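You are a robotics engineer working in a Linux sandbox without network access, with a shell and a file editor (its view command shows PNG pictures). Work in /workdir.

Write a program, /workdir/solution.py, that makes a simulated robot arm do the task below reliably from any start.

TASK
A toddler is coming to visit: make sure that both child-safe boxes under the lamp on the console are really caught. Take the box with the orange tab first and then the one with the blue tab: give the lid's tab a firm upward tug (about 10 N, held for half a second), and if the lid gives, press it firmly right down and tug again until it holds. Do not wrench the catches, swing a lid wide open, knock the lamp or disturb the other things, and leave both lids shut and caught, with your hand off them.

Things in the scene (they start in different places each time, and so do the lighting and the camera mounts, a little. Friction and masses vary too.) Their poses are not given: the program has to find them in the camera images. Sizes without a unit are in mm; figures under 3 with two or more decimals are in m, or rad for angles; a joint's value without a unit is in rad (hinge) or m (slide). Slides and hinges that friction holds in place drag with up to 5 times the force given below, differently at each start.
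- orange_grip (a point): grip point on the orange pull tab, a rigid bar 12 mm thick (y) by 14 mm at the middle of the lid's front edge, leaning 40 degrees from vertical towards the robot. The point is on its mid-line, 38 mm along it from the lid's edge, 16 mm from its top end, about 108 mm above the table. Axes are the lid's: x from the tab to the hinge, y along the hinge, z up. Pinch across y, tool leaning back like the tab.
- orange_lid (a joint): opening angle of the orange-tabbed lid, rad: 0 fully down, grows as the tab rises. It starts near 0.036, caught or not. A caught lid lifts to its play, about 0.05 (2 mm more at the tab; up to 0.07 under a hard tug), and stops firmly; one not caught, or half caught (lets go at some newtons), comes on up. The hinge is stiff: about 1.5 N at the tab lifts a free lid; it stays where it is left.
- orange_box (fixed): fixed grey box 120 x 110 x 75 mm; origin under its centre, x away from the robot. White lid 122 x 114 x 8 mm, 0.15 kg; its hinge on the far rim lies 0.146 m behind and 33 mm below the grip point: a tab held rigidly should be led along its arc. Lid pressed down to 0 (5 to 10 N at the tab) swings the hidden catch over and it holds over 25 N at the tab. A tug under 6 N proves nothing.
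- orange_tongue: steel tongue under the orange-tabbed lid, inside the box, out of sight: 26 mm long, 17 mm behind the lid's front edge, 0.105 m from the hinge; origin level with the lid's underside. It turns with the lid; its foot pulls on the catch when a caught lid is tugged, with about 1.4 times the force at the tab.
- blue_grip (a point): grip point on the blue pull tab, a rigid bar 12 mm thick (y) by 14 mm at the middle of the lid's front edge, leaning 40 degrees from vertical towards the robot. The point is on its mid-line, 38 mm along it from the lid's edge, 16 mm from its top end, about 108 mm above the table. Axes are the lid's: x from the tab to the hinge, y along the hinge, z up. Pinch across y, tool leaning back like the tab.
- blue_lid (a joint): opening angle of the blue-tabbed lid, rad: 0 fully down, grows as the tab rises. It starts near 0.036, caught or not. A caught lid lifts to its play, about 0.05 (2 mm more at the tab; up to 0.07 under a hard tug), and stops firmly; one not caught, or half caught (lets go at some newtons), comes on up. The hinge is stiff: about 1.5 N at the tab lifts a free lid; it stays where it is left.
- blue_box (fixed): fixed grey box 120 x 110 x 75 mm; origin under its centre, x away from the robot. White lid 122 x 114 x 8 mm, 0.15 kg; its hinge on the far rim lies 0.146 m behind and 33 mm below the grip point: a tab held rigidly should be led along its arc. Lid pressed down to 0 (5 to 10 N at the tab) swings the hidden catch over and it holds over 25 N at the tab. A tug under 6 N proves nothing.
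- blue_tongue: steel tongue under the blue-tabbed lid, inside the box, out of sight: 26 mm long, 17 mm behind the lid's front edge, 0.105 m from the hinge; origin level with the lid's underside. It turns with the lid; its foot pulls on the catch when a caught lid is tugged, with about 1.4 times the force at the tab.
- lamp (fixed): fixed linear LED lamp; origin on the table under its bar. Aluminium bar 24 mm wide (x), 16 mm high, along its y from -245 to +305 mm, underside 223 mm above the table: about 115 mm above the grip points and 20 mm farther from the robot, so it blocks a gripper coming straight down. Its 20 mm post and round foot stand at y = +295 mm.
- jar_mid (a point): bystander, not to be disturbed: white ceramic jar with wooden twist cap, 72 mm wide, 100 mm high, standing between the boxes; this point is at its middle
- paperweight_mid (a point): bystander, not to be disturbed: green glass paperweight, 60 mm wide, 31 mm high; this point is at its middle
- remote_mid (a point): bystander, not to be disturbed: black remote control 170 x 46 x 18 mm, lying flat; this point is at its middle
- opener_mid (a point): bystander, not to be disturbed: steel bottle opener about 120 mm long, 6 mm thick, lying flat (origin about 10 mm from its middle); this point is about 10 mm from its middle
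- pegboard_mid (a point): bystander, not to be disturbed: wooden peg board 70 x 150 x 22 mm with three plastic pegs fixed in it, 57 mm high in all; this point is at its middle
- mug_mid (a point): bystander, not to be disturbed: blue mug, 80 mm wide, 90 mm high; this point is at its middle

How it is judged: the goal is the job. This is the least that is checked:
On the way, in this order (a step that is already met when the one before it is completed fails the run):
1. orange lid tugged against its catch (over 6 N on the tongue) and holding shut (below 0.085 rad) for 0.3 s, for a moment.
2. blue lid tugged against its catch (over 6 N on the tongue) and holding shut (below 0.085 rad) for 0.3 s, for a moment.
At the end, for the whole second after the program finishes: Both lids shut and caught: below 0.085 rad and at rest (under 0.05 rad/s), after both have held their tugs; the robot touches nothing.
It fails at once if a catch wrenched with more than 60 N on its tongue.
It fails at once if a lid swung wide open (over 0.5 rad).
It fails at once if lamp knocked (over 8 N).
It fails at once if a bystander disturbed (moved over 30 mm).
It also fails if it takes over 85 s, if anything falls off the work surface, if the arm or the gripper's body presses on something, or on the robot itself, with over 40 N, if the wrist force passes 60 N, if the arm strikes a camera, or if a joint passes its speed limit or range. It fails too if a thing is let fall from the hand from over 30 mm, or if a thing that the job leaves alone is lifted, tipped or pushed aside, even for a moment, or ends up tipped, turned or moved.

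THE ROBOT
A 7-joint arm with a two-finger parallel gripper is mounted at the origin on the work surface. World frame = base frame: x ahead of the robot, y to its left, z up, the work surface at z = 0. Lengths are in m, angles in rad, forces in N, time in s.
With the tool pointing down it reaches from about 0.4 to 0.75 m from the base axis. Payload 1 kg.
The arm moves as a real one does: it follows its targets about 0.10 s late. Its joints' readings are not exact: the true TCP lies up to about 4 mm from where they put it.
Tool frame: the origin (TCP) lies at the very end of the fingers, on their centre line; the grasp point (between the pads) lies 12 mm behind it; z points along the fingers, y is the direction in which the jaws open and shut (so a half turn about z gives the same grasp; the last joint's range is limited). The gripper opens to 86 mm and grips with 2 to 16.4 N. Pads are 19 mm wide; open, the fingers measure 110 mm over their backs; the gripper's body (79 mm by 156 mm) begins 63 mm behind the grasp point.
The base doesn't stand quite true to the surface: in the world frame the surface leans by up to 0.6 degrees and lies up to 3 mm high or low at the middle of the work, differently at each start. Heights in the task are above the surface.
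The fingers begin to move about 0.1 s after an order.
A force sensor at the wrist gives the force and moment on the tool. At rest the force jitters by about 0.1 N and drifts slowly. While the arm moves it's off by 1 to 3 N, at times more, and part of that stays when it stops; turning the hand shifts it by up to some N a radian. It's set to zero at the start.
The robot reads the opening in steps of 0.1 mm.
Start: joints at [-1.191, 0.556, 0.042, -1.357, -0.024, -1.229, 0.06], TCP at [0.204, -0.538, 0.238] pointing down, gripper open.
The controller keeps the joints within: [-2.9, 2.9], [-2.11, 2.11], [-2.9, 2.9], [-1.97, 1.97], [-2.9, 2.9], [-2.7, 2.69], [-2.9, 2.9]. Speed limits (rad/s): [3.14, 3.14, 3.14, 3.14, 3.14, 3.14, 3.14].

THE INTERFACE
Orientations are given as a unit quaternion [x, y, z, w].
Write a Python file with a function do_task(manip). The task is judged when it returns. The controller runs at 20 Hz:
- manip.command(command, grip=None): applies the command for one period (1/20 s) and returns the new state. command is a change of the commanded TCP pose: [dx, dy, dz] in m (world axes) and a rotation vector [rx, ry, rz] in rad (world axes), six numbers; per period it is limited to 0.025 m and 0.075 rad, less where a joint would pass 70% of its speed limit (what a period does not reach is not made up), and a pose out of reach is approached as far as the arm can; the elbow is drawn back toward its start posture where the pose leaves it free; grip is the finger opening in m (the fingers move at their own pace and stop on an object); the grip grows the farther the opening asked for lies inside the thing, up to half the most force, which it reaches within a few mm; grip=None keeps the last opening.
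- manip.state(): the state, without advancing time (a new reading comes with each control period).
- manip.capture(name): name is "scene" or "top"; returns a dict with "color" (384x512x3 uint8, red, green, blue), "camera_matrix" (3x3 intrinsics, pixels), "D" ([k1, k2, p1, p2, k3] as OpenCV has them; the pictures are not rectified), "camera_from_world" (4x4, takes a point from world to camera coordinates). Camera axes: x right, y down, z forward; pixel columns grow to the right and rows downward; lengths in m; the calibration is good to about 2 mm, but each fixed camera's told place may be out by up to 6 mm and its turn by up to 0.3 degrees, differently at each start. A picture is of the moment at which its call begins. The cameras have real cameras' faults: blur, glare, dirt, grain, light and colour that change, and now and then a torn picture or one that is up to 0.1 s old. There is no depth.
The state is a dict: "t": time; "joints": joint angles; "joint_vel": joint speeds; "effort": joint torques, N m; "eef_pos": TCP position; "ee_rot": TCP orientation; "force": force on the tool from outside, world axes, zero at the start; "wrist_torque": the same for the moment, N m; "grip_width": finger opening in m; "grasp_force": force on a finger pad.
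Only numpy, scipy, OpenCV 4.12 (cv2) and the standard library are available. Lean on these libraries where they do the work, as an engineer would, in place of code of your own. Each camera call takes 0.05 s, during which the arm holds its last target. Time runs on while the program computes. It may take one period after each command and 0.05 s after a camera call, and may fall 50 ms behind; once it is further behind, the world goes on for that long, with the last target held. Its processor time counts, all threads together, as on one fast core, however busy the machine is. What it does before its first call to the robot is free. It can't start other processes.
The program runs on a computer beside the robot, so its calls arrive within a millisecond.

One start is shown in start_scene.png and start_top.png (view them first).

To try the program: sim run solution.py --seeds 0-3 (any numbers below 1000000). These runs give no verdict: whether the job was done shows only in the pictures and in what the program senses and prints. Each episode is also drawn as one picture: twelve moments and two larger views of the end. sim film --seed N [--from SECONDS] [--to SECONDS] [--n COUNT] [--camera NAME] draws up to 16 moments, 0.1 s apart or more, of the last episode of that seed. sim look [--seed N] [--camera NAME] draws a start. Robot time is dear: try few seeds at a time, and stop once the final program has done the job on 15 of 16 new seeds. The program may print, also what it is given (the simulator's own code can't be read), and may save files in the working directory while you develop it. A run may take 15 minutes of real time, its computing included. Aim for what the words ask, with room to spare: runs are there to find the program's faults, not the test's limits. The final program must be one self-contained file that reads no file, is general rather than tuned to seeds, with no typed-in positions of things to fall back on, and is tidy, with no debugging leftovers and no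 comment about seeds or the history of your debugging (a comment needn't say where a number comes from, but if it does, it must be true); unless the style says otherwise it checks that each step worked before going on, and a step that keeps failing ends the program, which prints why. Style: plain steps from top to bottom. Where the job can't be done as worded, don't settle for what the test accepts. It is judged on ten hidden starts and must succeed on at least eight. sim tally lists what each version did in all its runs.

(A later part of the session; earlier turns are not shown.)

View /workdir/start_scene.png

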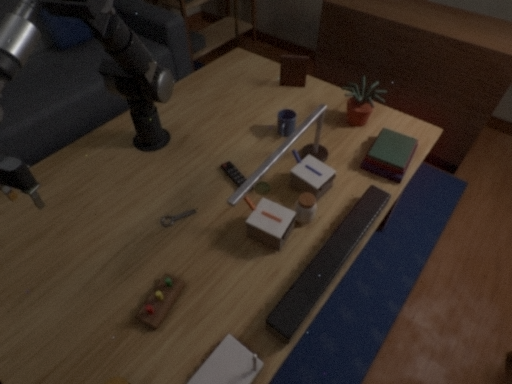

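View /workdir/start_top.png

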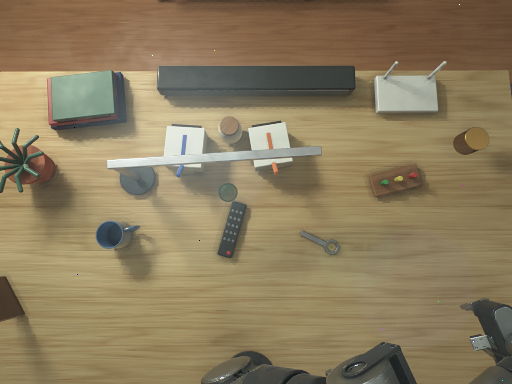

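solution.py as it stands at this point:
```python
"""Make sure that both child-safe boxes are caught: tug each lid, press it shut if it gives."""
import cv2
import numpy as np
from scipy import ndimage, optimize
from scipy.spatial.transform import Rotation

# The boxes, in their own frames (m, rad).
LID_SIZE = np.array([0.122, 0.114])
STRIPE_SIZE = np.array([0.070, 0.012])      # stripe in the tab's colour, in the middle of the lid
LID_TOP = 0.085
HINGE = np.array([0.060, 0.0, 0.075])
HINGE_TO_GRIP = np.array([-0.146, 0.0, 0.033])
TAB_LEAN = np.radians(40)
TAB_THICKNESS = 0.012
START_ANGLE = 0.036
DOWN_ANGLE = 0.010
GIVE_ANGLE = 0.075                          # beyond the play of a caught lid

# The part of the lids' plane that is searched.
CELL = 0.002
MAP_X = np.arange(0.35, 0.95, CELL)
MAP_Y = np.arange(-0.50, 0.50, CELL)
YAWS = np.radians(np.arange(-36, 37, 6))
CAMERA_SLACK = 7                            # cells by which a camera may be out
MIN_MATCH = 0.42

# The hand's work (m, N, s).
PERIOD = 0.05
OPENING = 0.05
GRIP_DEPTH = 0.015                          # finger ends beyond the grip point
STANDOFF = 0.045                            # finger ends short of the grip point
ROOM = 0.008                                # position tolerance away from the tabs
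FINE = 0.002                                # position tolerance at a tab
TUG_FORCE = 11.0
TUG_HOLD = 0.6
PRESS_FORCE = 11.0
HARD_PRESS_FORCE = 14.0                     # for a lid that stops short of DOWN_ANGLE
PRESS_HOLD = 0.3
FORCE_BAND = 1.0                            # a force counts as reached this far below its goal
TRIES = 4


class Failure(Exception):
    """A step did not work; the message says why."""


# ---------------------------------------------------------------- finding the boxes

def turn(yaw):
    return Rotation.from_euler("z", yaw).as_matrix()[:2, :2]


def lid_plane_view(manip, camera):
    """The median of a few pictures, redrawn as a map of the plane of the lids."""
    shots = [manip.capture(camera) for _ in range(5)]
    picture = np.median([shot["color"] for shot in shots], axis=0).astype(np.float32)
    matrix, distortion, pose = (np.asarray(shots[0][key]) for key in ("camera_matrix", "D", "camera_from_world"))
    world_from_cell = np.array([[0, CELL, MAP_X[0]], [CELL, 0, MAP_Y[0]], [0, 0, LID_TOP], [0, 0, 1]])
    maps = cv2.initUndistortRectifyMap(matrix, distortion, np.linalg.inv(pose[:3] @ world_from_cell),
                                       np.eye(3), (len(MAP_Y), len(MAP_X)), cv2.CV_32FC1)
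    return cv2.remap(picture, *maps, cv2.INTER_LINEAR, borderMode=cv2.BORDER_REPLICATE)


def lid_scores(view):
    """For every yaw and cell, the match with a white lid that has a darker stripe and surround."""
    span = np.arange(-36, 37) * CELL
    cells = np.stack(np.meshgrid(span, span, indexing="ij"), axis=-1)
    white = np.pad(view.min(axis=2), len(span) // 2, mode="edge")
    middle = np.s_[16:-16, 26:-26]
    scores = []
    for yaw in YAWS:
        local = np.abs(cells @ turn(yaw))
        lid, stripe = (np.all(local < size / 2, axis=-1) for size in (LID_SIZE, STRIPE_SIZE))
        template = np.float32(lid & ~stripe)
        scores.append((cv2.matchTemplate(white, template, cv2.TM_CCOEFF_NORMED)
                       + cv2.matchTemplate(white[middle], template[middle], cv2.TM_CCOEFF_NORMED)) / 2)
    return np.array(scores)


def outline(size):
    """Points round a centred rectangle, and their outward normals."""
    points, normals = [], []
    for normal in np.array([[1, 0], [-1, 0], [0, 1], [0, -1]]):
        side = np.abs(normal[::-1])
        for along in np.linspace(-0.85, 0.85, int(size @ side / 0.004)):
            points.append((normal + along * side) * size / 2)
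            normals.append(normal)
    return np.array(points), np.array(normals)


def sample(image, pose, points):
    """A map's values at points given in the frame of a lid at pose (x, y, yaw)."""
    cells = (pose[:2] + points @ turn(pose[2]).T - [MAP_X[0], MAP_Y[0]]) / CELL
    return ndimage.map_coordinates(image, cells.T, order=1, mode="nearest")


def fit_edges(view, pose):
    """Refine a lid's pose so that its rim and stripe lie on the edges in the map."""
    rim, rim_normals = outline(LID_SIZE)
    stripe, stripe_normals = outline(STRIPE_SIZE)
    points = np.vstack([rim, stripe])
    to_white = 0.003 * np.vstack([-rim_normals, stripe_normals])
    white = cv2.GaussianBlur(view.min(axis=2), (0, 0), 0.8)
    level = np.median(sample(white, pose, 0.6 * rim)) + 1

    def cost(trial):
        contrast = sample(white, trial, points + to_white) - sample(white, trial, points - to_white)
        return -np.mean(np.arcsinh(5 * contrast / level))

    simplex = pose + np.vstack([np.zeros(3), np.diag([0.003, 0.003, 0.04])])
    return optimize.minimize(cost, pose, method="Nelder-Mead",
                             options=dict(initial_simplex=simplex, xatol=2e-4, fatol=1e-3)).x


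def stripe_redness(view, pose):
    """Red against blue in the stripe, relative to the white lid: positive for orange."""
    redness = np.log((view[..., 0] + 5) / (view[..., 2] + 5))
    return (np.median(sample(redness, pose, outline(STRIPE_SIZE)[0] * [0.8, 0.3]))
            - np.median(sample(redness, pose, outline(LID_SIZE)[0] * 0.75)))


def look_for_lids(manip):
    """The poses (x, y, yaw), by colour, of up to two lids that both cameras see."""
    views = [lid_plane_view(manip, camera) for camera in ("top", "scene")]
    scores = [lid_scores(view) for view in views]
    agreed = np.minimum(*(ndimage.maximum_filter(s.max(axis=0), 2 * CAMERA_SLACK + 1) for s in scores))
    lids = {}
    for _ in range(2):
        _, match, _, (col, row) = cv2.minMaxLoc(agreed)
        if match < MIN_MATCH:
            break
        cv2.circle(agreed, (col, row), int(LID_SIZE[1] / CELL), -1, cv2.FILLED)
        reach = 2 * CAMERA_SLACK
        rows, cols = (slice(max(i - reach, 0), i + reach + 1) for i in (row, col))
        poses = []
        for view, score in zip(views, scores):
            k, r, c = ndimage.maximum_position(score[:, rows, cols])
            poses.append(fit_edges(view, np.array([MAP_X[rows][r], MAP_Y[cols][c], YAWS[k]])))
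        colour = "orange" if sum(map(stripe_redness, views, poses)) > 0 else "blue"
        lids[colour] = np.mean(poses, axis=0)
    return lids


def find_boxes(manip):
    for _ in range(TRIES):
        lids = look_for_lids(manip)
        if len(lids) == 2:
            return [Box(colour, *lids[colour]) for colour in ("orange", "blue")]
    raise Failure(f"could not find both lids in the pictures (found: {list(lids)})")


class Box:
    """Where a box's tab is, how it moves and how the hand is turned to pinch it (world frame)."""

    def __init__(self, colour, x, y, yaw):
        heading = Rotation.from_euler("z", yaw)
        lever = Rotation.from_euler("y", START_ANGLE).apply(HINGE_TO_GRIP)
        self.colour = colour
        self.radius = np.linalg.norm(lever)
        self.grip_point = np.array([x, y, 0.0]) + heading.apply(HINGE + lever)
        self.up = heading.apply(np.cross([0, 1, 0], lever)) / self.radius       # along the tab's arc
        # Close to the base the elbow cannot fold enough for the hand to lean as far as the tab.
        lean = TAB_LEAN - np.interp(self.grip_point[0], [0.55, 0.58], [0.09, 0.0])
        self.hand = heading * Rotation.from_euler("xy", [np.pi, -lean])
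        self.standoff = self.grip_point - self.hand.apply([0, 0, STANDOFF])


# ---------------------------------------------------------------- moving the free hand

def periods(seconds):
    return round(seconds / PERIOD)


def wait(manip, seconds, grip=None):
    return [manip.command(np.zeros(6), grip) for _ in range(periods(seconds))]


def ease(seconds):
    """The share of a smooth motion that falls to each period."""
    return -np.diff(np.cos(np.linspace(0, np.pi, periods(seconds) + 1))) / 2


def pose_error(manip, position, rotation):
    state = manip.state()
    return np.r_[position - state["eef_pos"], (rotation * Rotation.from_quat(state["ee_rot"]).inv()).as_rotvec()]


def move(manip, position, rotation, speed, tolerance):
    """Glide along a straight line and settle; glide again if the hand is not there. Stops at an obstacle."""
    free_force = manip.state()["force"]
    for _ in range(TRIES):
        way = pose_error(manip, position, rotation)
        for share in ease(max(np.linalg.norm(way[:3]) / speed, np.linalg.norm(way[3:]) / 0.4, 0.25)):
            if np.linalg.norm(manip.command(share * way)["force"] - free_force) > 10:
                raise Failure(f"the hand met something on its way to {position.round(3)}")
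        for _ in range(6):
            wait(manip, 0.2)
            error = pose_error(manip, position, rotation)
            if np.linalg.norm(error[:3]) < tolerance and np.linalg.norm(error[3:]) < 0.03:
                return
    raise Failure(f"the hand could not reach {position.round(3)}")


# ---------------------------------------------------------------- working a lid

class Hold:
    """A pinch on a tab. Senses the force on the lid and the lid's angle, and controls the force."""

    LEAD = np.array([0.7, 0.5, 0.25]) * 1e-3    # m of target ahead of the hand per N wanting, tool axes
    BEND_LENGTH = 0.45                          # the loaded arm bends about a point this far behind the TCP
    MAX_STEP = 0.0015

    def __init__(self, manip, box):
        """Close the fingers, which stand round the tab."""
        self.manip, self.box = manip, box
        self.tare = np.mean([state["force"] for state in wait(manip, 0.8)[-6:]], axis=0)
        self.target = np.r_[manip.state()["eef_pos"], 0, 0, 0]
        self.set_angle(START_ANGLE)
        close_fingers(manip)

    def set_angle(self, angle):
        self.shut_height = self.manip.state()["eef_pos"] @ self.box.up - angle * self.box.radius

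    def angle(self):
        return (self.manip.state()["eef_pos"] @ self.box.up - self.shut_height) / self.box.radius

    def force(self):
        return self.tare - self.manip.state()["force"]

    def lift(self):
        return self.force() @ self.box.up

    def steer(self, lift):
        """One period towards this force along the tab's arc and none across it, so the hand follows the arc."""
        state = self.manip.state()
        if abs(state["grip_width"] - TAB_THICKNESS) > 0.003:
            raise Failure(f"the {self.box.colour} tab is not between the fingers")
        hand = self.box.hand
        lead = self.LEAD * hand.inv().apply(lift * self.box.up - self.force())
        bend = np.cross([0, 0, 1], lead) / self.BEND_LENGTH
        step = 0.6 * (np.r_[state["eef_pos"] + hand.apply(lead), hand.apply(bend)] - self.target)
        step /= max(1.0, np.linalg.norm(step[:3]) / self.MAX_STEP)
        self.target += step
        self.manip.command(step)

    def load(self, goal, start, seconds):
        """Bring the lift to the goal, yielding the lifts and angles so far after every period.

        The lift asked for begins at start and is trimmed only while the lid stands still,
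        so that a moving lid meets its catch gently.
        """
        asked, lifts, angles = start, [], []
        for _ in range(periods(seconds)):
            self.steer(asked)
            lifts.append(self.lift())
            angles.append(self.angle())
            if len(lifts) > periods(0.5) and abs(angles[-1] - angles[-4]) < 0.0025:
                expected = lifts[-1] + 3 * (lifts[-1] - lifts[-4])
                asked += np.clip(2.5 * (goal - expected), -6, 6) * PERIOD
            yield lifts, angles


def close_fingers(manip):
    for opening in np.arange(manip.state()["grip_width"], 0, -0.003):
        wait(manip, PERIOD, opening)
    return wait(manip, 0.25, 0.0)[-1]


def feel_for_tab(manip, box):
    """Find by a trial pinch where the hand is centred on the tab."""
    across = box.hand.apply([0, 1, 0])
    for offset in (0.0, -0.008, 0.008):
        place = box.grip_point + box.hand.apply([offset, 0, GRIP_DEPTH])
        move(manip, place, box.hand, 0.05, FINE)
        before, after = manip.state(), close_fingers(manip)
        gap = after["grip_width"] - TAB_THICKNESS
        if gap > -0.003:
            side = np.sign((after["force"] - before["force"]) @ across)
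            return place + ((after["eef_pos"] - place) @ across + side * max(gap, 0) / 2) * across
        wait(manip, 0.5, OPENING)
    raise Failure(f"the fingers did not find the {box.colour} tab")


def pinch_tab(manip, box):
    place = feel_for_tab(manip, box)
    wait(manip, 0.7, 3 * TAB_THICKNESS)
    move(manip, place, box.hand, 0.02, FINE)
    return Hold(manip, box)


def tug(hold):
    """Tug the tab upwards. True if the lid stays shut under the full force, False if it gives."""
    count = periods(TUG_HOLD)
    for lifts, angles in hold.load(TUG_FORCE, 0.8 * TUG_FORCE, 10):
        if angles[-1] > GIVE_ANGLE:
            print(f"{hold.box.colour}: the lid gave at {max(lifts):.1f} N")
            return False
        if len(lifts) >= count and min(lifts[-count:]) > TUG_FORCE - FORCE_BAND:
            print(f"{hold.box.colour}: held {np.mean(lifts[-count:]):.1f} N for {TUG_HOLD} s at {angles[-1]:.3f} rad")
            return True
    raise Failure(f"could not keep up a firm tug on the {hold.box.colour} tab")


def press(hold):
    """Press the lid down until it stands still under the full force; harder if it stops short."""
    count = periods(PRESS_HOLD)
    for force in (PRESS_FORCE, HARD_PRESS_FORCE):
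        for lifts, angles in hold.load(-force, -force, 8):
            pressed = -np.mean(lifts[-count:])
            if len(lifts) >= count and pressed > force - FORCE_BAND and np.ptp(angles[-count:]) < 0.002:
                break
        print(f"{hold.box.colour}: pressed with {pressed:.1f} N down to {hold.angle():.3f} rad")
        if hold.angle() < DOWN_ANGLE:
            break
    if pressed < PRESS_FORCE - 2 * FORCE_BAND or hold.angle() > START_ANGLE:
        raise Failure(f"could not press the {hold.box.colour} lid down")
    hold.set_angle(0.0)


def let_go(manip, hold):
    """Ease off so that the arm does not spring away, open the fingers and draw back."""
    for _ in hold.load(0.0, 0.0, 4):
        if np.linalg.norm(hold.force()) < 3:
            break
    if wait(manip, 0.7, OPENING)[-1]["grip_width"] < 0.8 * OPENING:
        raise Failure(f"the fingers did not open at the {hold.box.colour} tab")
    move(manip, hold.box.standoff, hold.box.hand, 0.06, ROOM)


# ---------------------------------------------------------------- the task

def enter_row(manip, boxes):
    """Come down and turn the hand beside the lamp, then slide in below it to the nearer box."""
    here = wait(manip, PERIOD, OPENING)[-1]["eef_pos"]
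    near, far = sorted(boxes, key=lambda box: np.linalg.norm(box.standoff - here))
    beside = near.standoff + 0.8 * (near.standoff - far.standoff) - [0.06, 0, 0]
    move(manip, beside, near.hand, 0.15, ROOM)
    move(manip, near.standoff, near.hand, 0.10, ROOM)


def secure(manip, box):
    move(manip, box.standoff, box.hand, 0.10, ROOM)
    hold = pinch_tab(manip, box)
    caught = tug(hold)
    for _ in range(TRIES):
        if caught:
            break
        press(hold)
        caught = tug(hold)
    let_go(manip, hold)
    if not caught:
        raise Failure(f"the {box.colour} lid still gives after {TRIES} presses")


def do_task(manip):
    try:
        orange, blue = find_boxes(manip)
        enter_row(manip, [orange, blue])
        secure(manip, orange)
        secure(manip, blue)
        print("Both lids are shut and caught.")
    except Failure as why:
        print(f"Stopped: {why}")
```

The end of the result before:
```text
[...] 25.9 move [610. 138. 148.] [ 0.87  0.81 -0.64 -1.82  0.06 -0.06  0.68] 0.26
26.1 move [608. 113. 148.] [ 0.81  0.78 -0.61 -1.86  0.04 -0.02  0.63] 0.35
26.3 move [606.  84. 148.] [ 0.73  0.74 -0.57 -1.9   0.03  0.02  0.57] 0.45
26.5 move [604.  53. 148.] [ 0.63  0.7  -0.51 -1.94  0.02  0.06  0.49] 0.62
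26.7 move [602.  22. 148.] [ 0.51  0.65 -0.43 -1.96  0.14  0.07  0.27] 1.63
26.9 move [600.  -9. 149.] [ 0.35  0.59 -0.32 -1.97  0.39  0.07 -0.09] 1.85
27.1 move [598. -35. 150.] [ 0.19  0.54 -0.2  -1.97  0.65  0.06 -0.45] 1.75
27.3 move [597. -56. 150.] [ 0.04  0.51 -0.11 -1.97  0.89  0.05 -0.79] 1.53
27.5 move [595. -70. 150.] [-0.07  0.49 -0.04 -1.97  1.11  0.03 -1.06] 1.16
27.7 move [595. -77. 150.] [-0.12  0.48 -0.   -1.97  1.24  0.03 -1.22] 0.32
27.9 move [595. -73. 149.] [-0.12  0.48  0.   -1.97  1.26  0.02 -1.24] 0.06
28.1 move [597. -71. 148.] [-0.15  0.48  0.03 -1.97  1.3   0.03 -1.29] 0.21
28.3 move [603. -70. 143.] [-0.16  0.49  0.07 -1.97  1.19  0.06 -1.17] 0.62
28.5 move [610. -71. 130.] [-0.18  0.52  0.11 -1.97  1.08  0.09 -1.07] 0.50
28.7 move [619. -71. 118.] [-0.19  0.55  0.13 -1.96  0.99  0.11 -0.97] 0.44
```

```bash
cd /workdir; python3 - <<'E'
s=open('solution.py').read()
a=s.index("    LEAD = np.array"); b=s.index("    def __init__(self, manip, box):")
s=s[:a]+'''    # The arm is springy: it exerts a force when its target leads the hand. Gains are in tool axes.
    LEAD = np.array([0.7, 0.5, 0.18]) * 1e-3    # m of lead per N wanting
    TRIM = np.array([1.6, 0.5, 0.7]) * 1e-3     # m of further lead per N wanting and second
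    BEND_LENGTH = 0.45                          # the loaded arm bends about a point this far behind the TCP
    URGE = 5.0                                  # most N asked beyond what the lid resists; sets a free lid's pace
    MAX_STEP = 0.0015

'''+s[b:]
a=s.index("    def steer("); b=s.index("def close_fingers")
s=s[:a]+'''    def steer(self, lead):
        """One period of moving the target to this lead (tool axes) on the hand."""
        state, hand = self.manip.state(), self.box.hand
        bend = np.cross([0, 0, 1], lead) / self.BEND_LENGTH
        step = 0.6 * (np.r_[state["eef_pos"] + hand.apply(lead), hand.apply(bend)] - self.target)
        step /= max(1.0, np.linalg.norm(step[:3]) / self.MAX_STEP)
        self.target += step
        self.manip.command(step)

    def load(self, goal, seconds):
        """Bring the force along the tab's arc to the goal and the force across it to nothing.

        Yields the lifts and the lid angles so far after every period; ends early if the tab is lost.
        """
        lifts, angles = [self.lift()], [self.angle()]
        trim = np.zeros(3)
        while len(lifts) < periods(seconds) and self.has_tab():
            asked = np.clip(goal, min(lifts[-1], 0) - self.URGE, max(lifts[-1], 0) + self.URGE)
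            wanting = self.box.hand.inv().apply(asked * self.box.up - self.force())
            pace = np.ptp(angles[-4:])
            if pace > 0.006:                    # a lid on the move must meet its stop gently
                trim *= 0.8
            elif pace < 0.0025 and np.ptp(lifts[-4:]) < 1.0 and len(lifts) > periods(0.3):
                trim += self.TRIM * wanting * PERIOD    # all is stuck: work through the joints' friction
            self.steer(self.LEAD * wanting + trim)
            lifts.append(self.lift())
            angles.append(self.angle())
            yield lifts, angles

    def release(self):
        """Ease off so that the arm does not spring away, then open the fingers and drop the lead."""
        for _ in self.load(0.0, 3):
            if np.linalg.norm(self.force()) < 4:
                break
        lead = self.target - np.r_[self.manip.state()["eef_pos"], 0, 0, 0]
        for share in ease(0.25):
            self.manip.command(-share * lead, OPENING)


'''+s[b:]
s=s.replace('''    def steer(''','''    def has_tab(self):
        return abs(self.manip.state()["grip_width"] - TAB_THICKNESS) < 0.003

    def steer(''')
s=s.replace('''    return Hold(manip, box)
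''','''    hold = Hold(manip, box)
    if not hold.has_tab():
        raise Failure(f"could not get hold of the {box.colour} tab")
    return hold
''')
s=s.replace("hold.load(TUG_FORCE, 0.8 * TUG_FORCE, 10)","hold.load(TUG_FORCE, 12)").replace("hold.load(-force, -force, 8)","hold.load(-force, 8)")
a=s.index('    """Ease off so that the arm does not spring away, open'); b=s.index('        raise Failure(f"the fingers did not open')
s=s[:a]+'''    hold.release()
    if wait(manip, 0.5)[-1]["grip_width"] < 0.8 * OPENING:
'''+s[b:]
s=s.replace("GIVE_ANGLE = 0.075","GIVE_ANGLE = 0.078").replace("move(manip, box.standoff, box.hand, 0.10, ROOM)","move(manip, box.standoff, box.hand, 0.08, ROOM)")
open('solution.py','w').write(s)
open('slip.txt','w').write('''
_tug=tug
def sliptest(h):
    for l,a in h.load(13.0,4):
        if a[-1]>a[0]+.025: break
    print('   overpull: peak %.1f end %.1f da %.3f after %.1fs'%(max(l),l[-1],a[-1]-a[0],len(l)*.05), 'FALSE HOLD' if l[-1]<8 and a[-1]>a[0]+.02 else '')
def tug(h):
    r=_tug(h); first=not hasattr(h,'n'); h.n=1
    if r and first: sliptest(h); return h.angle()<.078
    return r
''')
E
cat solution.py slip.txt wrap.txt | sed "s/in('move','tug'/in('sliptest','move','tug'/" > dev.py; sim run dev.py --seeds 2,4,5,7,8 | grep -v drawn
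```

```text
seed 2: ran (43.23 s, 0.18 s of it while the program computed)
  peaks (forces smoothed over 0.04 s; joint_speed as a share of its limit): {'wrist_N': 13.94, 'joint_speed': 0.51}
  printed:
    orange: the lid gave at 11.1 N
    orange: pressed with 10.1 N down to -0.002 rad
    orange: held 11.1 N for 0.6 s at 0.056 rad
    blue: held 11.7 N for 0.6 s at 0.051 rad
       overpull: peak 14.5 end 13.1 da 0.001 after 4.0s 
    Both lids are shut and caught.
    log 1799214287666845632 maxq [1.19 0.94 0.92 1.97 1.97 1.23 1.85] moveF 2.8
      tug    t=13.6 +1.2 a 0.035>0.082 max 0.082 lift 0.3..11.1 |F|max 11.5 [4.9 1.7 2.2] [-0.2  3.8 15. ]
      press  t=14.8 +4.3 a 0.091>-0.002 max 0.105 lift -11.3..3.3 |F|max 11.4 [-8.2 -0.1  7.9] [ 6.9  3.9 10.5]
      tug    t=19.1 +2.6 a 0.000>0.056 max 0.056 lift -11.2..11.5 |F|max 12.2 [ 9.4 -0.3 -6.2] [-4.8  3.7 18.2]
      let_go t=21.6 +1.5 a 0.056>0.062 max 0.069 lift -0.5..11.0 |F|max 11.0 [ 0.6  0.1 -0. ] [ 2.1  3.8 13.5]
      tug    t=33.4 +1.9 a 0.036>0.051 max 0.051 lift 0.1..12.6 |F|max 12.8 [ 9.2  0.3 -7.2] [ 0.1  5.9 15.1]
      sliptest t=35.3 +4.0 a 0.051>0.052 max 0.053 lift 10.4..14.5 |F|max 14.8 [ 9.8 -0.7 -8.8] [ 2.   5.9 13.8]
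      let_go t=39.3 +1.5 a 0.053>0.054 max 0.072 lift -0.8..13.8 |F|max 13.8 [-0.5  0.  -0. ] [ 2.2  5.9 13.7]
seed 4: ran (42.33 s, 0.17 s of it while the program computed)
  peaks (forces smoothed over 0.04 s; joint_speed as a share of its limit): {'wrist_N': 15.58, 'joint_speed': 0.42}
  printed:
    orange: the lid gave at 6.3 N
    orange: pressed with 10.0 N down to -0.003 rad
    orange: held 11.8 N for 0.6 s at 0.056 rad
    blue: held 12.8 N for 0.6 s at 0.051 rad
       overpull: peak 15.2 end 12.2 da 0.000 after 4.0s 
    Both lids are shut and caught.
    log 1799214288439561005 maxq [1.19 0.88 0.7  1.97 1.45 1.23 1.64] moveF 2.9
      tug    t=12.0 +1.4 a 0.036>0.079 max 0.079 lift -0.0..6.3 |F|max 6.4 [ 5.5 -0.5 -0.9] [ 1.1  0.3 14.5]
      press  t=13.4 +4.9 a 0.086>-0.003 max 0.111 lift -10.7..5.7 |F|max 10.8 [-8.4  0.3  5.5] [ 7.4  0.3 10.6]
      tug    t=18.3 +2.8 a -0.000>0.056 max 0.056 lift -12.8..13.3 |F|max 15.3 [ 9.8 -1.3 -9.1] [-3.8  0.3 17.8]
      let_go t=21.1 +1.6 a 0.057>0.042 max 0.060 lift -1.1..13.9 |F|max 14.2 [-0.3  0.3 -0. ] [ 3.2  0.2 13. ]
      tug    t=32.4 +2.1 a 0.035>0.051 max 0.051 lift 0.6..14.4 |F|max 15.6 [  8.8  -0.2 -12.4] [ 0.3  2.4 14.9]
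      sliptest t=34.4 +4.0 a 0.051>0.051 max 0.052 lift 10.6..15.2 |F|max 15.5 [ 9.1 -1.2 -8.3] [ 2.4  2.4 13.5]
      let_go t=38.4 +1.5 a 0.051>0.048 max 0.075 lift -1.2..11.7 |F|max 11.9 [-0.2 -0.2  0.1] [ 2.4  2.4 13.5]
seed 5: ran (47.92 s, 0.17 s of it while the program computed)
  peaks (forces smoothed over 0.04 s; joint_speed as a share of its limit): {'wrist_N': 15.23, 'joint_speed': 0.49}
  printed:
    orange: held 11.7 N for 0.6 s at 0.053 rad
       overpull: peak 14.2 end 11.9 da -0.000 after 4.0s 
    blue: the lid gave at 12.8 N
    blue: pressed with 10.0 N down to -0.001 rad
    blue: held 12.7 N for 0.6 s at 0.057 rad
    Both lids are shut and caught.
    log 1799214290800059053 maxq [1.19 0.99 0.91 1.97 1.65 1.23 1.8 ] moveF 3.4
      tug    t=16.7 +1.8 a 0.036>0.053 max 0.053 lift 0.1..13.6 |F|max 13.9 [10.1  2.  -9.3] [ 0.   0.4 15. ]
      sliptest t=18.5 +4.0 a 0.053>0.053 max 0.053 lift 11.8..14.2 |F|max 14.5 [10.5 -0.8 -5.7] [ 2.1  0.5 13.6]
      let_go t=22.4 +1.4 a 0.053>0.061 max 0.069 lift -1.0..12.1 |F|max 12.3 [-0.  -0.1 -0.5] [ 2.1  0.4 13.6]
      tug    t=33.8 +1.6 a 0.036>0.082 max 0.082 lift 0.4..12.8 |F|max 13.3 [5.1 0.7 1.9] [-1.1 -1.4 15.3]
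      press  t=35.4 +6.1 a 0.096>-0.001 max 0.142 lift -11.3..3.5 |F|max 11.5 [-8.   0.7  8.2] [ 6.4 -1.3 10.5]
      tug    t=41.4 +2.5 a 0.000>0.057 max 0.057 lift -12.3..14.1 |F|max 14.7 [  9.6  -1.  -10.8] [-5.6 -1.4 18.5]
      let_go t=43.9 +1.6 a 0.057>0.051 max 0.072 lift -0.9..14.6 |F|max 15.2 [0.  0.2 0.2] [ 1.4 -1.4 13.5]
seed 7: ran (49.59 s, 0.19 s of it while the program computed)
  peaks (forces smoothed over 0.04 s; joint_speed as a share of its limit): {'wrist_N': 11.39, 'joint_speed': 0.4}
  printed:
    orange: the lid gave at 3.4 N
    orange: pressed with 10.1 N down to -0.001 rad
    orange: held 11.2 N for 0.6 s at 0.057 rad
    blue: the lid gave at 7.0 N
    blue: pressed with 10.1 N down to -0.003 rad
    blue: held 11.3 N for 0.6 s at 0.056 rad
    Both lids are shut and caught.
    log 1799214292755554392 maxq [1.19 0.97 0.9  1.96 1.82 1.23 1.92] moveF 4.0
      tug    t=12.8 +1.1 a 0.036>0.079 max 0.079 lift 0.4..3.4 |F|max 4.0 [3.1 0.7 0.5] [-0.1  1.8 15. ]
      press  t=13.8 +3.5 a 0.085>-0.001 max 0.090 lift -10.5..2.9 |F|max 10.5 [-8.4 -0.2  6.2] [ 6.1  1.8 10.9]
      tug    t=17.3 +2.6 a 0.000>0.057 max 0.057 lift -10.0..11.9 |F|max 11.9 [ 9.2 -0.3 -6.7] [-4.5  1.7 18.1]
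      let_go t=19.9 +1.6 a 0.057>0.055 max 0.066 lift -0.5..11.1 |F|max 11.1 [0.3 0.  0.3] [ 2.5  1.8 13.3]
      tug    t=34.8 +1.4 a 0.035>0.079 max 0.079 lift 0.1..7.0 |F|max 7.0 [ 4.5 -1.2 -2. ] [-0.2  3.8 14.9]
      press  t=36.2 +6.4 a 0.085>-0.003 max 0.095 lift -10.5..4.9 |F|max 10.7 [-8.2 -1.   6.1] [ 6.   3.9 10.8]
      tug    t=42.6 +2.8 a 0.000>0.056 max 0.057 lift -9.9..12.3 |F|max 12.6 [ 9.3  2.  -6.7] [-4.9  3.7 18.3]
      let_go t=45.4 +1.8 a 0.056>0.055 max 0.061 lift -0.3..10.6 |F|max 10.6 [ 0.4 -0.1 -0.3] [ 2.   3.9 13.4]
seed 8: ran (49.19 s, 0.19 s of it while the program computed)
  peaks (forces smoothed over 0.04 s; joint_speed as a share of its limit): {'wrist_N': 14.17, 'joint_speed': 0.66}
  printed:
    orange: the lid gave at 4.9 N
    orange: pressed with 10.1 N down to -0.013 rad
    orange: held 10.6 N for 0.6 s at 0.055 rad
    blue: held 11.9 N for 0.6 s at 0.056 rad
       overpull: peak 14.6 end 10.9 da -0.000 after 4.0s 
    Both lids are shut and caught.
    log 1799214311711486130 maxq [1.19 0.77 0.68 1.97 1.82 1.23 1.88] moveF 4.2
      tug    t=15.5 +1.7 a 0.023>0.083 max 0.083 lift -3.8..4.9 |F|max 5.9 [ 2.4 -1.4 -4.3] [-0.5 -5.4 15.6]
      press  t=17.2 +5.9 a 0.090>-0.013 max 0.098 lift -11.1..4.5 |F|max 11.3 [-8.1 -1.2  7.8] [ 7.8 -5.5 10. ]
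      tug    t=23.0 +4.2 a 0.000>0.055 max 0.055 lift -11.6..12.7 |F|max 14.2 [ 9.4 -1.3 -6. ] [-5.1 -5.4 18.6]
      let_go t=27.2 +1.4 a 0.055>0.042 max 0.062 lift -0.5..11.3 |F|max 11.3 [ 0.2 -0.   0.1] [ 1.6 -5.5 13.9]
      tug    t=39.8 +1.6 a 0.036>0.056 max 0.056 lift 0.7..13.4 |F|max 14.0 [ 9.4 -0.  -9.7] [-0.2 -4.6 15. ]
      sliptest t=41.4 +4.0 a 0.056>0.056 max 0.056 lift 10.9..14.6 |F|max 14.7 [10.2  0.5 -4.5] [ 2.3 -4.6 13.4]
      let_go t=45.3 +1.4 a 0.056>0.056 max 0.068 lift -0.4..11.2 |F|max 11.4 [-0.5  0.2 -0. ] [ 2.3 -4.6 13.4]
5 run
```

```bash
cd /workdir; python3 - <<'E'
s=open('solution.py').read()
a=s.index("TUG_FORCE = "); b=s.index("TRIES = 4")
s=s[:a]+'''TUG_FORCE = 11.0                            # aimed at, so that the whole hold stays above TUG_LEAST
TUG_LEAST = 10.2
TUG_HOLD = 0.6
PRESS_FORCES = (10.0, 13.0)                 # the second is for a lid that stops short of DOWN_ANGLE
PRESS_HOLD = 0.3
'''+s[b:]
s=s.replace('''    def release(self):''','''    def arrest(self):
        """Keep the strained arm from carrying a lid that has let go on up towards the lamp."""
        for _ in range(periods(0.4)):
            rise = (self.angle() - START_ANGLE) * self.box.radius
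            self.steer(self.box.hand.inv().apply(-rise * self.box.up))

    def release(self):''')
a=s.index("def tug("); b=s.index("def let_go(")
s=s[:a]+'''def tug(hold):
    """Tug the tab upwards. True if the lid stays shut under the full force, False if it gives."""
    colour, count = hold.box.colour, periods(TUG_HOLD)
    for lifts, angles in hold.load(TUG_FORCE, 12):
        if angles[-1] > GIVE_ANGLE:
            hold.arrest()
            print(f"{colour}: the lid gave at {max(lifts):.1f} N")
            return False
        if len(lifts) > count and min(lifts[-count:]) > TUG_LEAST:
            print(f"{colour}: held {np.mean(lifts[-count:]):.1f} N for {TUG_HOLD} s at {angles[-1]:.3f} rad")
            return True
    raise Failure(f"could not keep up a firm tug on the {colour} tab (still in the fingers: {hold.has_tab()})")


def press(hold):
    """Press the lid down until it stands still under the full force; harder if it stops short."""
    colour, count = hold.box.colour, periods(PRESS_HOLD)
    pressed = 0.0
    for force in PRESS_FORCES:
        for lifts, angles in hold.load(-1.2 * force, 9):
            pressed = -np.mean(lifts[-count:])
            if len(lifts) > count and pressed > force and np.ptp(angles[-count:]) < 0.002:
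                break
        print(f"{colour}: pressed with {pressed:.1f} N down to {hold.angle():.3f} rad")
        if hold.angle() < DOWN_ANGLE:
            break
    if pressed < 0.8 * PRESS_FORCES[0] or hold.angle() > START_ANGLE:
        raise Failure(f"could not press the {colour} lid down")
    hold.set_angle(0.0)


'''+s[b:]
a=s.index("def secure("); b=s.index("def do_task(")
s=s[:a]+'''def secure(manip, box):
    move(manip, box.standoff, box.hand, 0.08, ROOM)
    hold = pinch_tab(manip, box)
    try:
        if tug(hold):
            # A half-caught lid can outlast one firm tug, so only a tug after a press is trusted.
            print(f"{box.colour}: pressing it home all the same, to be sure")
        for _ in range(TRIES):
            press(hold)
            if tug(hold):
                return
        raise Failure(f"the {box.colour} lid still gives after {TRIES} presses")
    finally:
        let_go(manip, hold)


'''+s[b:]
open('solution.py','w').write(s)
E
cat solution.py wrap.txt > dev.py; sim run dev.py --seeds 5,9,11,12,13,15 | grep -v drawn | cut -c1-150
```

```text
seed 5: ran (50.07 s, 0.17 s of it while the program computed)
  peaks (forces smoothed over 0.04 s; joint_speed as a share of its limit): {'wrist_N': 14.91, 'joint_speed': 0.56}
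  printed:
    orange: held 11.7 N for 0.6 s at 0.053 rad
    orange: pressing it home all the same, to be sure
    orange: pressed with 10.3 N down to -0.001 rad
    orange: held 10.7 N for 0.6 s at 0.057 rad
    blue: the lid gave at 10.6 N
    blue: pressed with 10.0 N down to 0.001 rad
    blue: held 10.6 N for 0.6 s at 0.056 rad
    Both lids are shut and caught.
    log 1799214962847677119 maxq [1.19 0.99 0.91 1.97 1.65 1.23 1.8 ] moveF 3.7
      tug    t=16.7 +1.8 a 0.036>0.053 max 0.053 lift 0.1..13.6 |F|max 13.9 [10.1  2.  -9.3] [ 0.   0.4 15. ]
      press  t=18.5 +2.6 a 0.053>-0.001 max 0.053 lift -10.5..14.1 |F|max 14.4 [-7.5 -2.3  7.6] [ 2.1  0.4 13.6]
      tug    t=21.0 +2.8 a 0.000>0.057 max 0.057 lift -10.2..11.1 |F|max 11.2 [ 9.2  1.  -6.1] [-4.5  0.2 18.2]
      let_go t=23.8 +1.8 a 0.057>0.055 max 0.057 lift -0.6..10.6 |F|max 10.6 [ 0.3  0.2 -0.6] [ 2.5  0.4 13.4]
      tug    t=36.9 +1.9 a 0.036>0.092 max 0.099 lift -2.1..10.6 |F|max 11.2 [ 4.6  1.7 10. ] [ 1.  -1.4 15.4]
      press  t=38.8 +4.4 a 0.092>0.001 max 0.100 lift -10.7..2.3 |F|max 11.3 [-7.   1.6  8.2] [ 8.2 -1.2 11. ]
      tug    t=43.2 +2.6 a -0.000>0.056 max 0.056 lift -10.8..10.9 |F|max 12.7 [ 9.   0.2 -6.1] [-3.2 -1.4 18.4]
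      let_go t=45.7 +1.9 a 0.056>0.057 max 0.075 lift -0.0..14.0 |F|max 15.4 [ 0.2  0.1 -0.1] [ 3.6 -1.4 13.7]
seed 9: ran (49.93 s, 0.17 s of it while the program computed)
  peaks (forces smoothed over 0.04 s; joint_speed as a share of its limit): {'wrist_N': 15.3, 'joint_speed': 0.18}
  printed:
    orange: the lid gave at 3.0 N
    orange: pressed with 10.4 N down to -0.005 rad
    orange: held 11.5 N for 0.6 s at 0.056 rad
    blue: the lid gave at 7.1 N
    blue: pressed with 10.0 N down to 0.005 rad
    blue: held 11.3 N for 0.6 s at 0.052 rad
    Both lids are shut and caught.
    log 1799214967682263637 maxq [1.19 0.65 0.59 1.96 1.13 1.23 1.37] moveF 3.0
      tug    t=15.0 +1.8 a 0.035>0.065 max 0.093 lift -1.8..3.0 |F|max 6.5 [2.4 0.5 5.2] [-0.2  2.5 15. ]
      press  t=16.7 +6.1 a 0.063>-0.005 max 0.063 lift -11.3..-0.4 |F|max 11.6 [-8.1  1.7  8.1] [ 3.3  2.6 12.8]
      tug    t=22.8 +2.8 a 0.000>0.056 max 0.056 lift -13.4..12.5 |F|max 15.5 [ 9.7 -0.3 -7.9] [-5.   2.5 18.6]
      let_go t=25.6 +1.7 a 0.056>0.056 max 0.076 lift -0.9..12.9 |F|max 13.5 [-0.   0.1  0.3] [ 1.9  2.5 13.9]
      tug    t=37.0 +1.8 a 0.040>0.082 max 0.098 lift -3.1..7.1 |F|max 10.4 [3.2 1.2 9.8] [ 3.   2.9 14.5]
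      press  t=38.7 +4.0 a 0.081>0.005 max 0.081 lift -11.4..0.2 |F|max 11.6 [-8.2  1.5  8.1] [ 8.3  3.  11.3]
      tug    t=42.7 +3.1 a -0.000>0.052 max 0.052 lift -13.1..11.8 |F|max 14.7 [ 9.2 -0.8 -7.3] [-1.3  3.  17.6]
      let_go t=45.8 +1.8 a 0.052>0.054 max 0.075 lift -1.2..13.6 |F|max 14.6 [-0.9 -0.  -0.1] [ 5.3  2.9 13.3]
seed 11: ran (51.23 s, 0.18 s of it while the program computed)
  peaks (forces smoothed over 0.04 s; joint_speed as a share of its limit): {'wrist_N': 13.42, 'joint_speed': 0.7}
  printed:
    orange: the lid gave at 5.7 N
    orange: pressed with 10.0 N down to -0.019 rad
    orange: held 11.8 N for 0.6 s at 0.058 rad
    blue: the lid gave at 4.2 N
    blue: pressed with 10.2 N down to -0.005 rad
    blue: held 12.4 N for 0.6 s at 0.058 rad
    Both lids are shut and caught.
    log 1799214967455029694 maxq [1.19 1.   1.01 1.97 1.92 1.23 1.84] moveF 3.5
      tug    t=16.2 +2.1 a 0.021>0.077 max 0.083 lift -3.2..5.7 |F|max 12.0 [ 3.6  3.9 10.7] [-1.  -3.9 15.3]
      press  t=18.2 +4.7 a 0.076>-0.019 max 0.082 lift -10.2..3.9 |F|max 12.3 [-8.5 -0.   5.3] [ 6.  -3.7 11. ]
      tug    t=22.9 +3.7 a 0.000>0.058 max 0.058 lift -10.3..13.2 |F|max 13.5 [10.2  2.6 -6.3] [-6.1 -3.9 18.7]
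      let_go t=26.6 +1.8 a 0.057>0.048 max 0.057 lift -0.2..11.8 |F|max 12.0 [-0.3 -0.2  0.1] [ 1.  -3.8 13.8]
      tug    t=40.0 +1.1 a 0.035>0.085 max 0.089 lift -2.5..4.2 |F|max 6.6 [0.9 3.5 5.5] [-0.7 -3.5 15.4]
      press  t=41.1 +4.0 a 0.085>-0.005 max 0.085 lift -11.6..-1.2 |F|max 11.9 [-7.9 -0.9  8.8] [ 5.4 -3.4 11.3]
      tug    t=45.1 +2.2 a 0.000>0.058 max 0.058 lift -11.4..13.1 |F|max 14.8 [  8.4   1.6 -10.3] [-5.7 -3.6 18.9]
      let_go t=47.3 +1.5 a 0.058>0.057 max 0.069 lift -0.5..12.6 |F|max 12.9 [-0.2  0.2 -0. ] [ 1.3 -3.4 13.7]
seed 12: ran (44.55 s, 0.2 s of it while the program computed)
  peaks (forces smoothed over 0.04 s; joint_speed as a share of its limit): {'wrist_N': 18.63, 'joint_speed': 0.55}
  printed:
    orange: held 14.6 N for 0.6 s at 0.051 rad
    orange: pressing it home all the same, to be sure
    orange: pressed with 10.1 N down to -0.001 rad
    orange: held 11.7 N for 0.6 s at 0.055 rad
    blue: the lid gave at 9.2 N
    blue: pressed with 10.1 N down to 0.006 rad
    blue: held 10.9 N for 0.6 s at 0.055 rad
    Both lids are shut and caught.
    log 1799214962714309434 maxq [1.19 0.92 0.91 1.97 1.98 1.23 1.86] moveF 3.5
      tug    t=11.9 +1.5 a 0.036>0.051 max 0.051 lift 1.0..17.8 |F|max 18.8 [ 11.2   2.4 -14.9] [-0.1  1.4 15.4]
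      press  t=13.4 +3.0 a 0.051>-0.001 max 0.052 lift -10.3..17.9 |F|max 19.1 [-7.8  1.8  6.8] [ 1.7  1.5 14.1]
      tug    t=16.4 +2.1 a 0.000>0.055 max 0.055 lift -10.3..12.4 |F|max 13.7 [ 8.6  1.7 -8.2] [-4.6  1.5 18.7]
      let_go t=18.5 +1.5 a 0.055>0.063 max 0.065 lift -0.9..11.8 |F|max 12.0 [ 0.1  0.2 -0.2] [ 2.1  1.5 13.9]
      tug    t=31.1 +1.9 a 0.039>0.089 max 0.094 lift -2.0..9.2 |F|max 12.3 [ 5.4  0.7 11.1] [ 1.8  0.7 14.1]
      press  t=33.0 +4.4 a 0.088>0.006 max 0.105 lift -10.4..2.9 |F|max 11.3 [-8.1 -1.7  6.6] [ 8.1  0.6 10.2]
      tug    t=37.4 +2.8 a -0.000>0.055 max 0.055 lift -10.4..11.5 |F|max 11.6 [ 9.4 -0.2 -6. ] [-2.2  0.6 17.1]
      let_go t=40.2 +2.0 a 0.055>0.054 max 0.059 lift -1.1..13.4 |F|max 13.5 [-0.1  0.1  0.1] [ 4.5  0.6 12.4]
seed 13: ran (62.23 s, 0.23 s of it while the program computed)
  peaks (forces smoothed over 0.04 s; joint_speed as a share of its limit): {'wrist_N': 16.58, 'joint_speed': 0.41}
  printed:
    orange: the lid gave at 14.9 N
    orange: pressed with 9.7 N down to 0.023 rad
    orange: pressed with 9.5 N down to 0.023 rad
    orange: held 13.4 N for 0.6 s at 0.058 rad
    blue: held 11.9 N for 0.6 s at 0.053 rad
    blue: pressing it home all the same, to be sure
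    blue: pressed with 10.1 N down to 0.001 rad
    blue: held 11.2 N for 0.6 s at 0.056 rad
    Both lids are shut and caught.
    log 1799215000622737548 maxq [1.19 0.84 0.57 1.97 1.53 1.23 1.65] moveF 3.0
      tug    t=12.2 +2.0 a 0.040>0.076 max 0.078 lift -1.1..14.9 |F|max 15.6 [ 7.4 -1.8 11.4] [-0.7  1.6 14.5]
      press  t=14.2 +17.9 a 0.076>0.023 max 0.077 lift -10.6..11.2 |F|max 13.6 [-7.7 -0.7  7.5] [ 3.6  1.7 11.4]
      tug    t=32.1 +2.6 a 0.000>0.058 max 0.059 lift -11.1..15.1 |F|max 16.7 [ 8.6 -2.  -8.6] [-3.   1.7 15.7]
      let_go t=34.7 +1.5 a 0.058>0.047 max 0.069 lift -0.8..11.5 |F|max 11.6 [-0.2 -0.2 -0.5] [ 4.3  1.7 10.8]
      tug    t=48.7 +2.0 a 0.035>0.053 max 0.053 lift 0.3..12.9 |F|max 12.9 [10.1 -0.1 -7.9] [-0.3  3.4 15. ]
      press  t=50.7 +3.7 a 0.053>0.001 max 0.053 lift -10.3..13.5 |F|max 13.5 [-7.9 -0.1  6.7] [ 1.9  3.5 13.5]
      tug    t=54.3 +3.5 a 0.000>0.056 max 0.056 lift -10.1..12.9 |F|max 13.0 [ 9.6 -0.3 -8.6] [-4.5  3.4 18. ]
      let_go t=57.8 +2.0 a 0.056>0.052 max 0.060 lift -0.8..12.7 |F|max 12.8 [0.2 0.5 0.1] [ 2.4  3.4 13.2]
seed 15: ran (53.63 s, 0.18 s of it while the program computed)
  peaks (forces smoothed over 0.04 s; joint_speed as a share of its limit): {'wrist_N': 13.42, 'joint_speed': 0.7}
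  printed:
    orange: the lid gave at 6.5 N
    orange: pressed with 10.1 N down to 0.006 rad
    orange: held 11.4 N for 0.6 s at 0.057 rad
    blue: the lid gave at 12.5 N
    blue: pressed with 10.0 N down to 0.000 rad
    blue: held 11.0 N for 0.6 s at 0.056 rad
    Both lids are shut and caught.
    log 1799214994125336711 maxq [1.19 0.97 0.88 1.97 1.86 1.23 1.88] moveF 2.9
      tug    t=17.2 +1.8 a 0.036>0.081 max 0.087 lift -2.4..6.5 |F|max 14.1 [ 5.9  1.  12.5] [ 0.5  3.1 15.1]
      press  t=19.0 +5.1 a 0.081>0.006 max 0.094 lift -10.5..3.8 |F|max 13.5 [-8.  -0.5  6.9] [ 6.2  3.2 11.6]
      tug    t=24.0 +3.0 a 0.000>0.057 max 0.057 lift -10.3..12.2 |F|max 12.7 [ 9.1  1.9 -6.3] [-3.2  3.  17.8]
      let_go t=27.0 +1.8 a 0.056>0.055 max 0.057 lift -0.3..10.7 |F|max 10.9 [-0.2  0.2  0.3] [ 3.8  3.1 13. ]
      tug    t=41.5 +1.9 a 0.035>0.088 max 0.098 lift -2.7..12.5 |F|max 13.1 [ 4.4  1.3 10.5] [-0.1  0.9 15. ]
      press  t=43.4 +3.6 a 0.088>0.000 max 0.102 lift -10.4..3.2 |F|max 11.1 [-7.7  0.3  7. ] [ 6.6  1.1 11. ]
      tug    t=47.0 +2.5 a -0.000>0.056 max 0.056 lift -10.0..11.7 |F|max 11.7 [ 9.6 -0.2 -6.7] [-4.4  0.9 18.1]
      let_go t=49.5 +1.7 a 0.056>0.051 max 0.056 lift -1.2..11.3 |F|max 11.3 [ 0.4 -0.3  0.1] [ 2.6  1.  13.4]
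6 run
```

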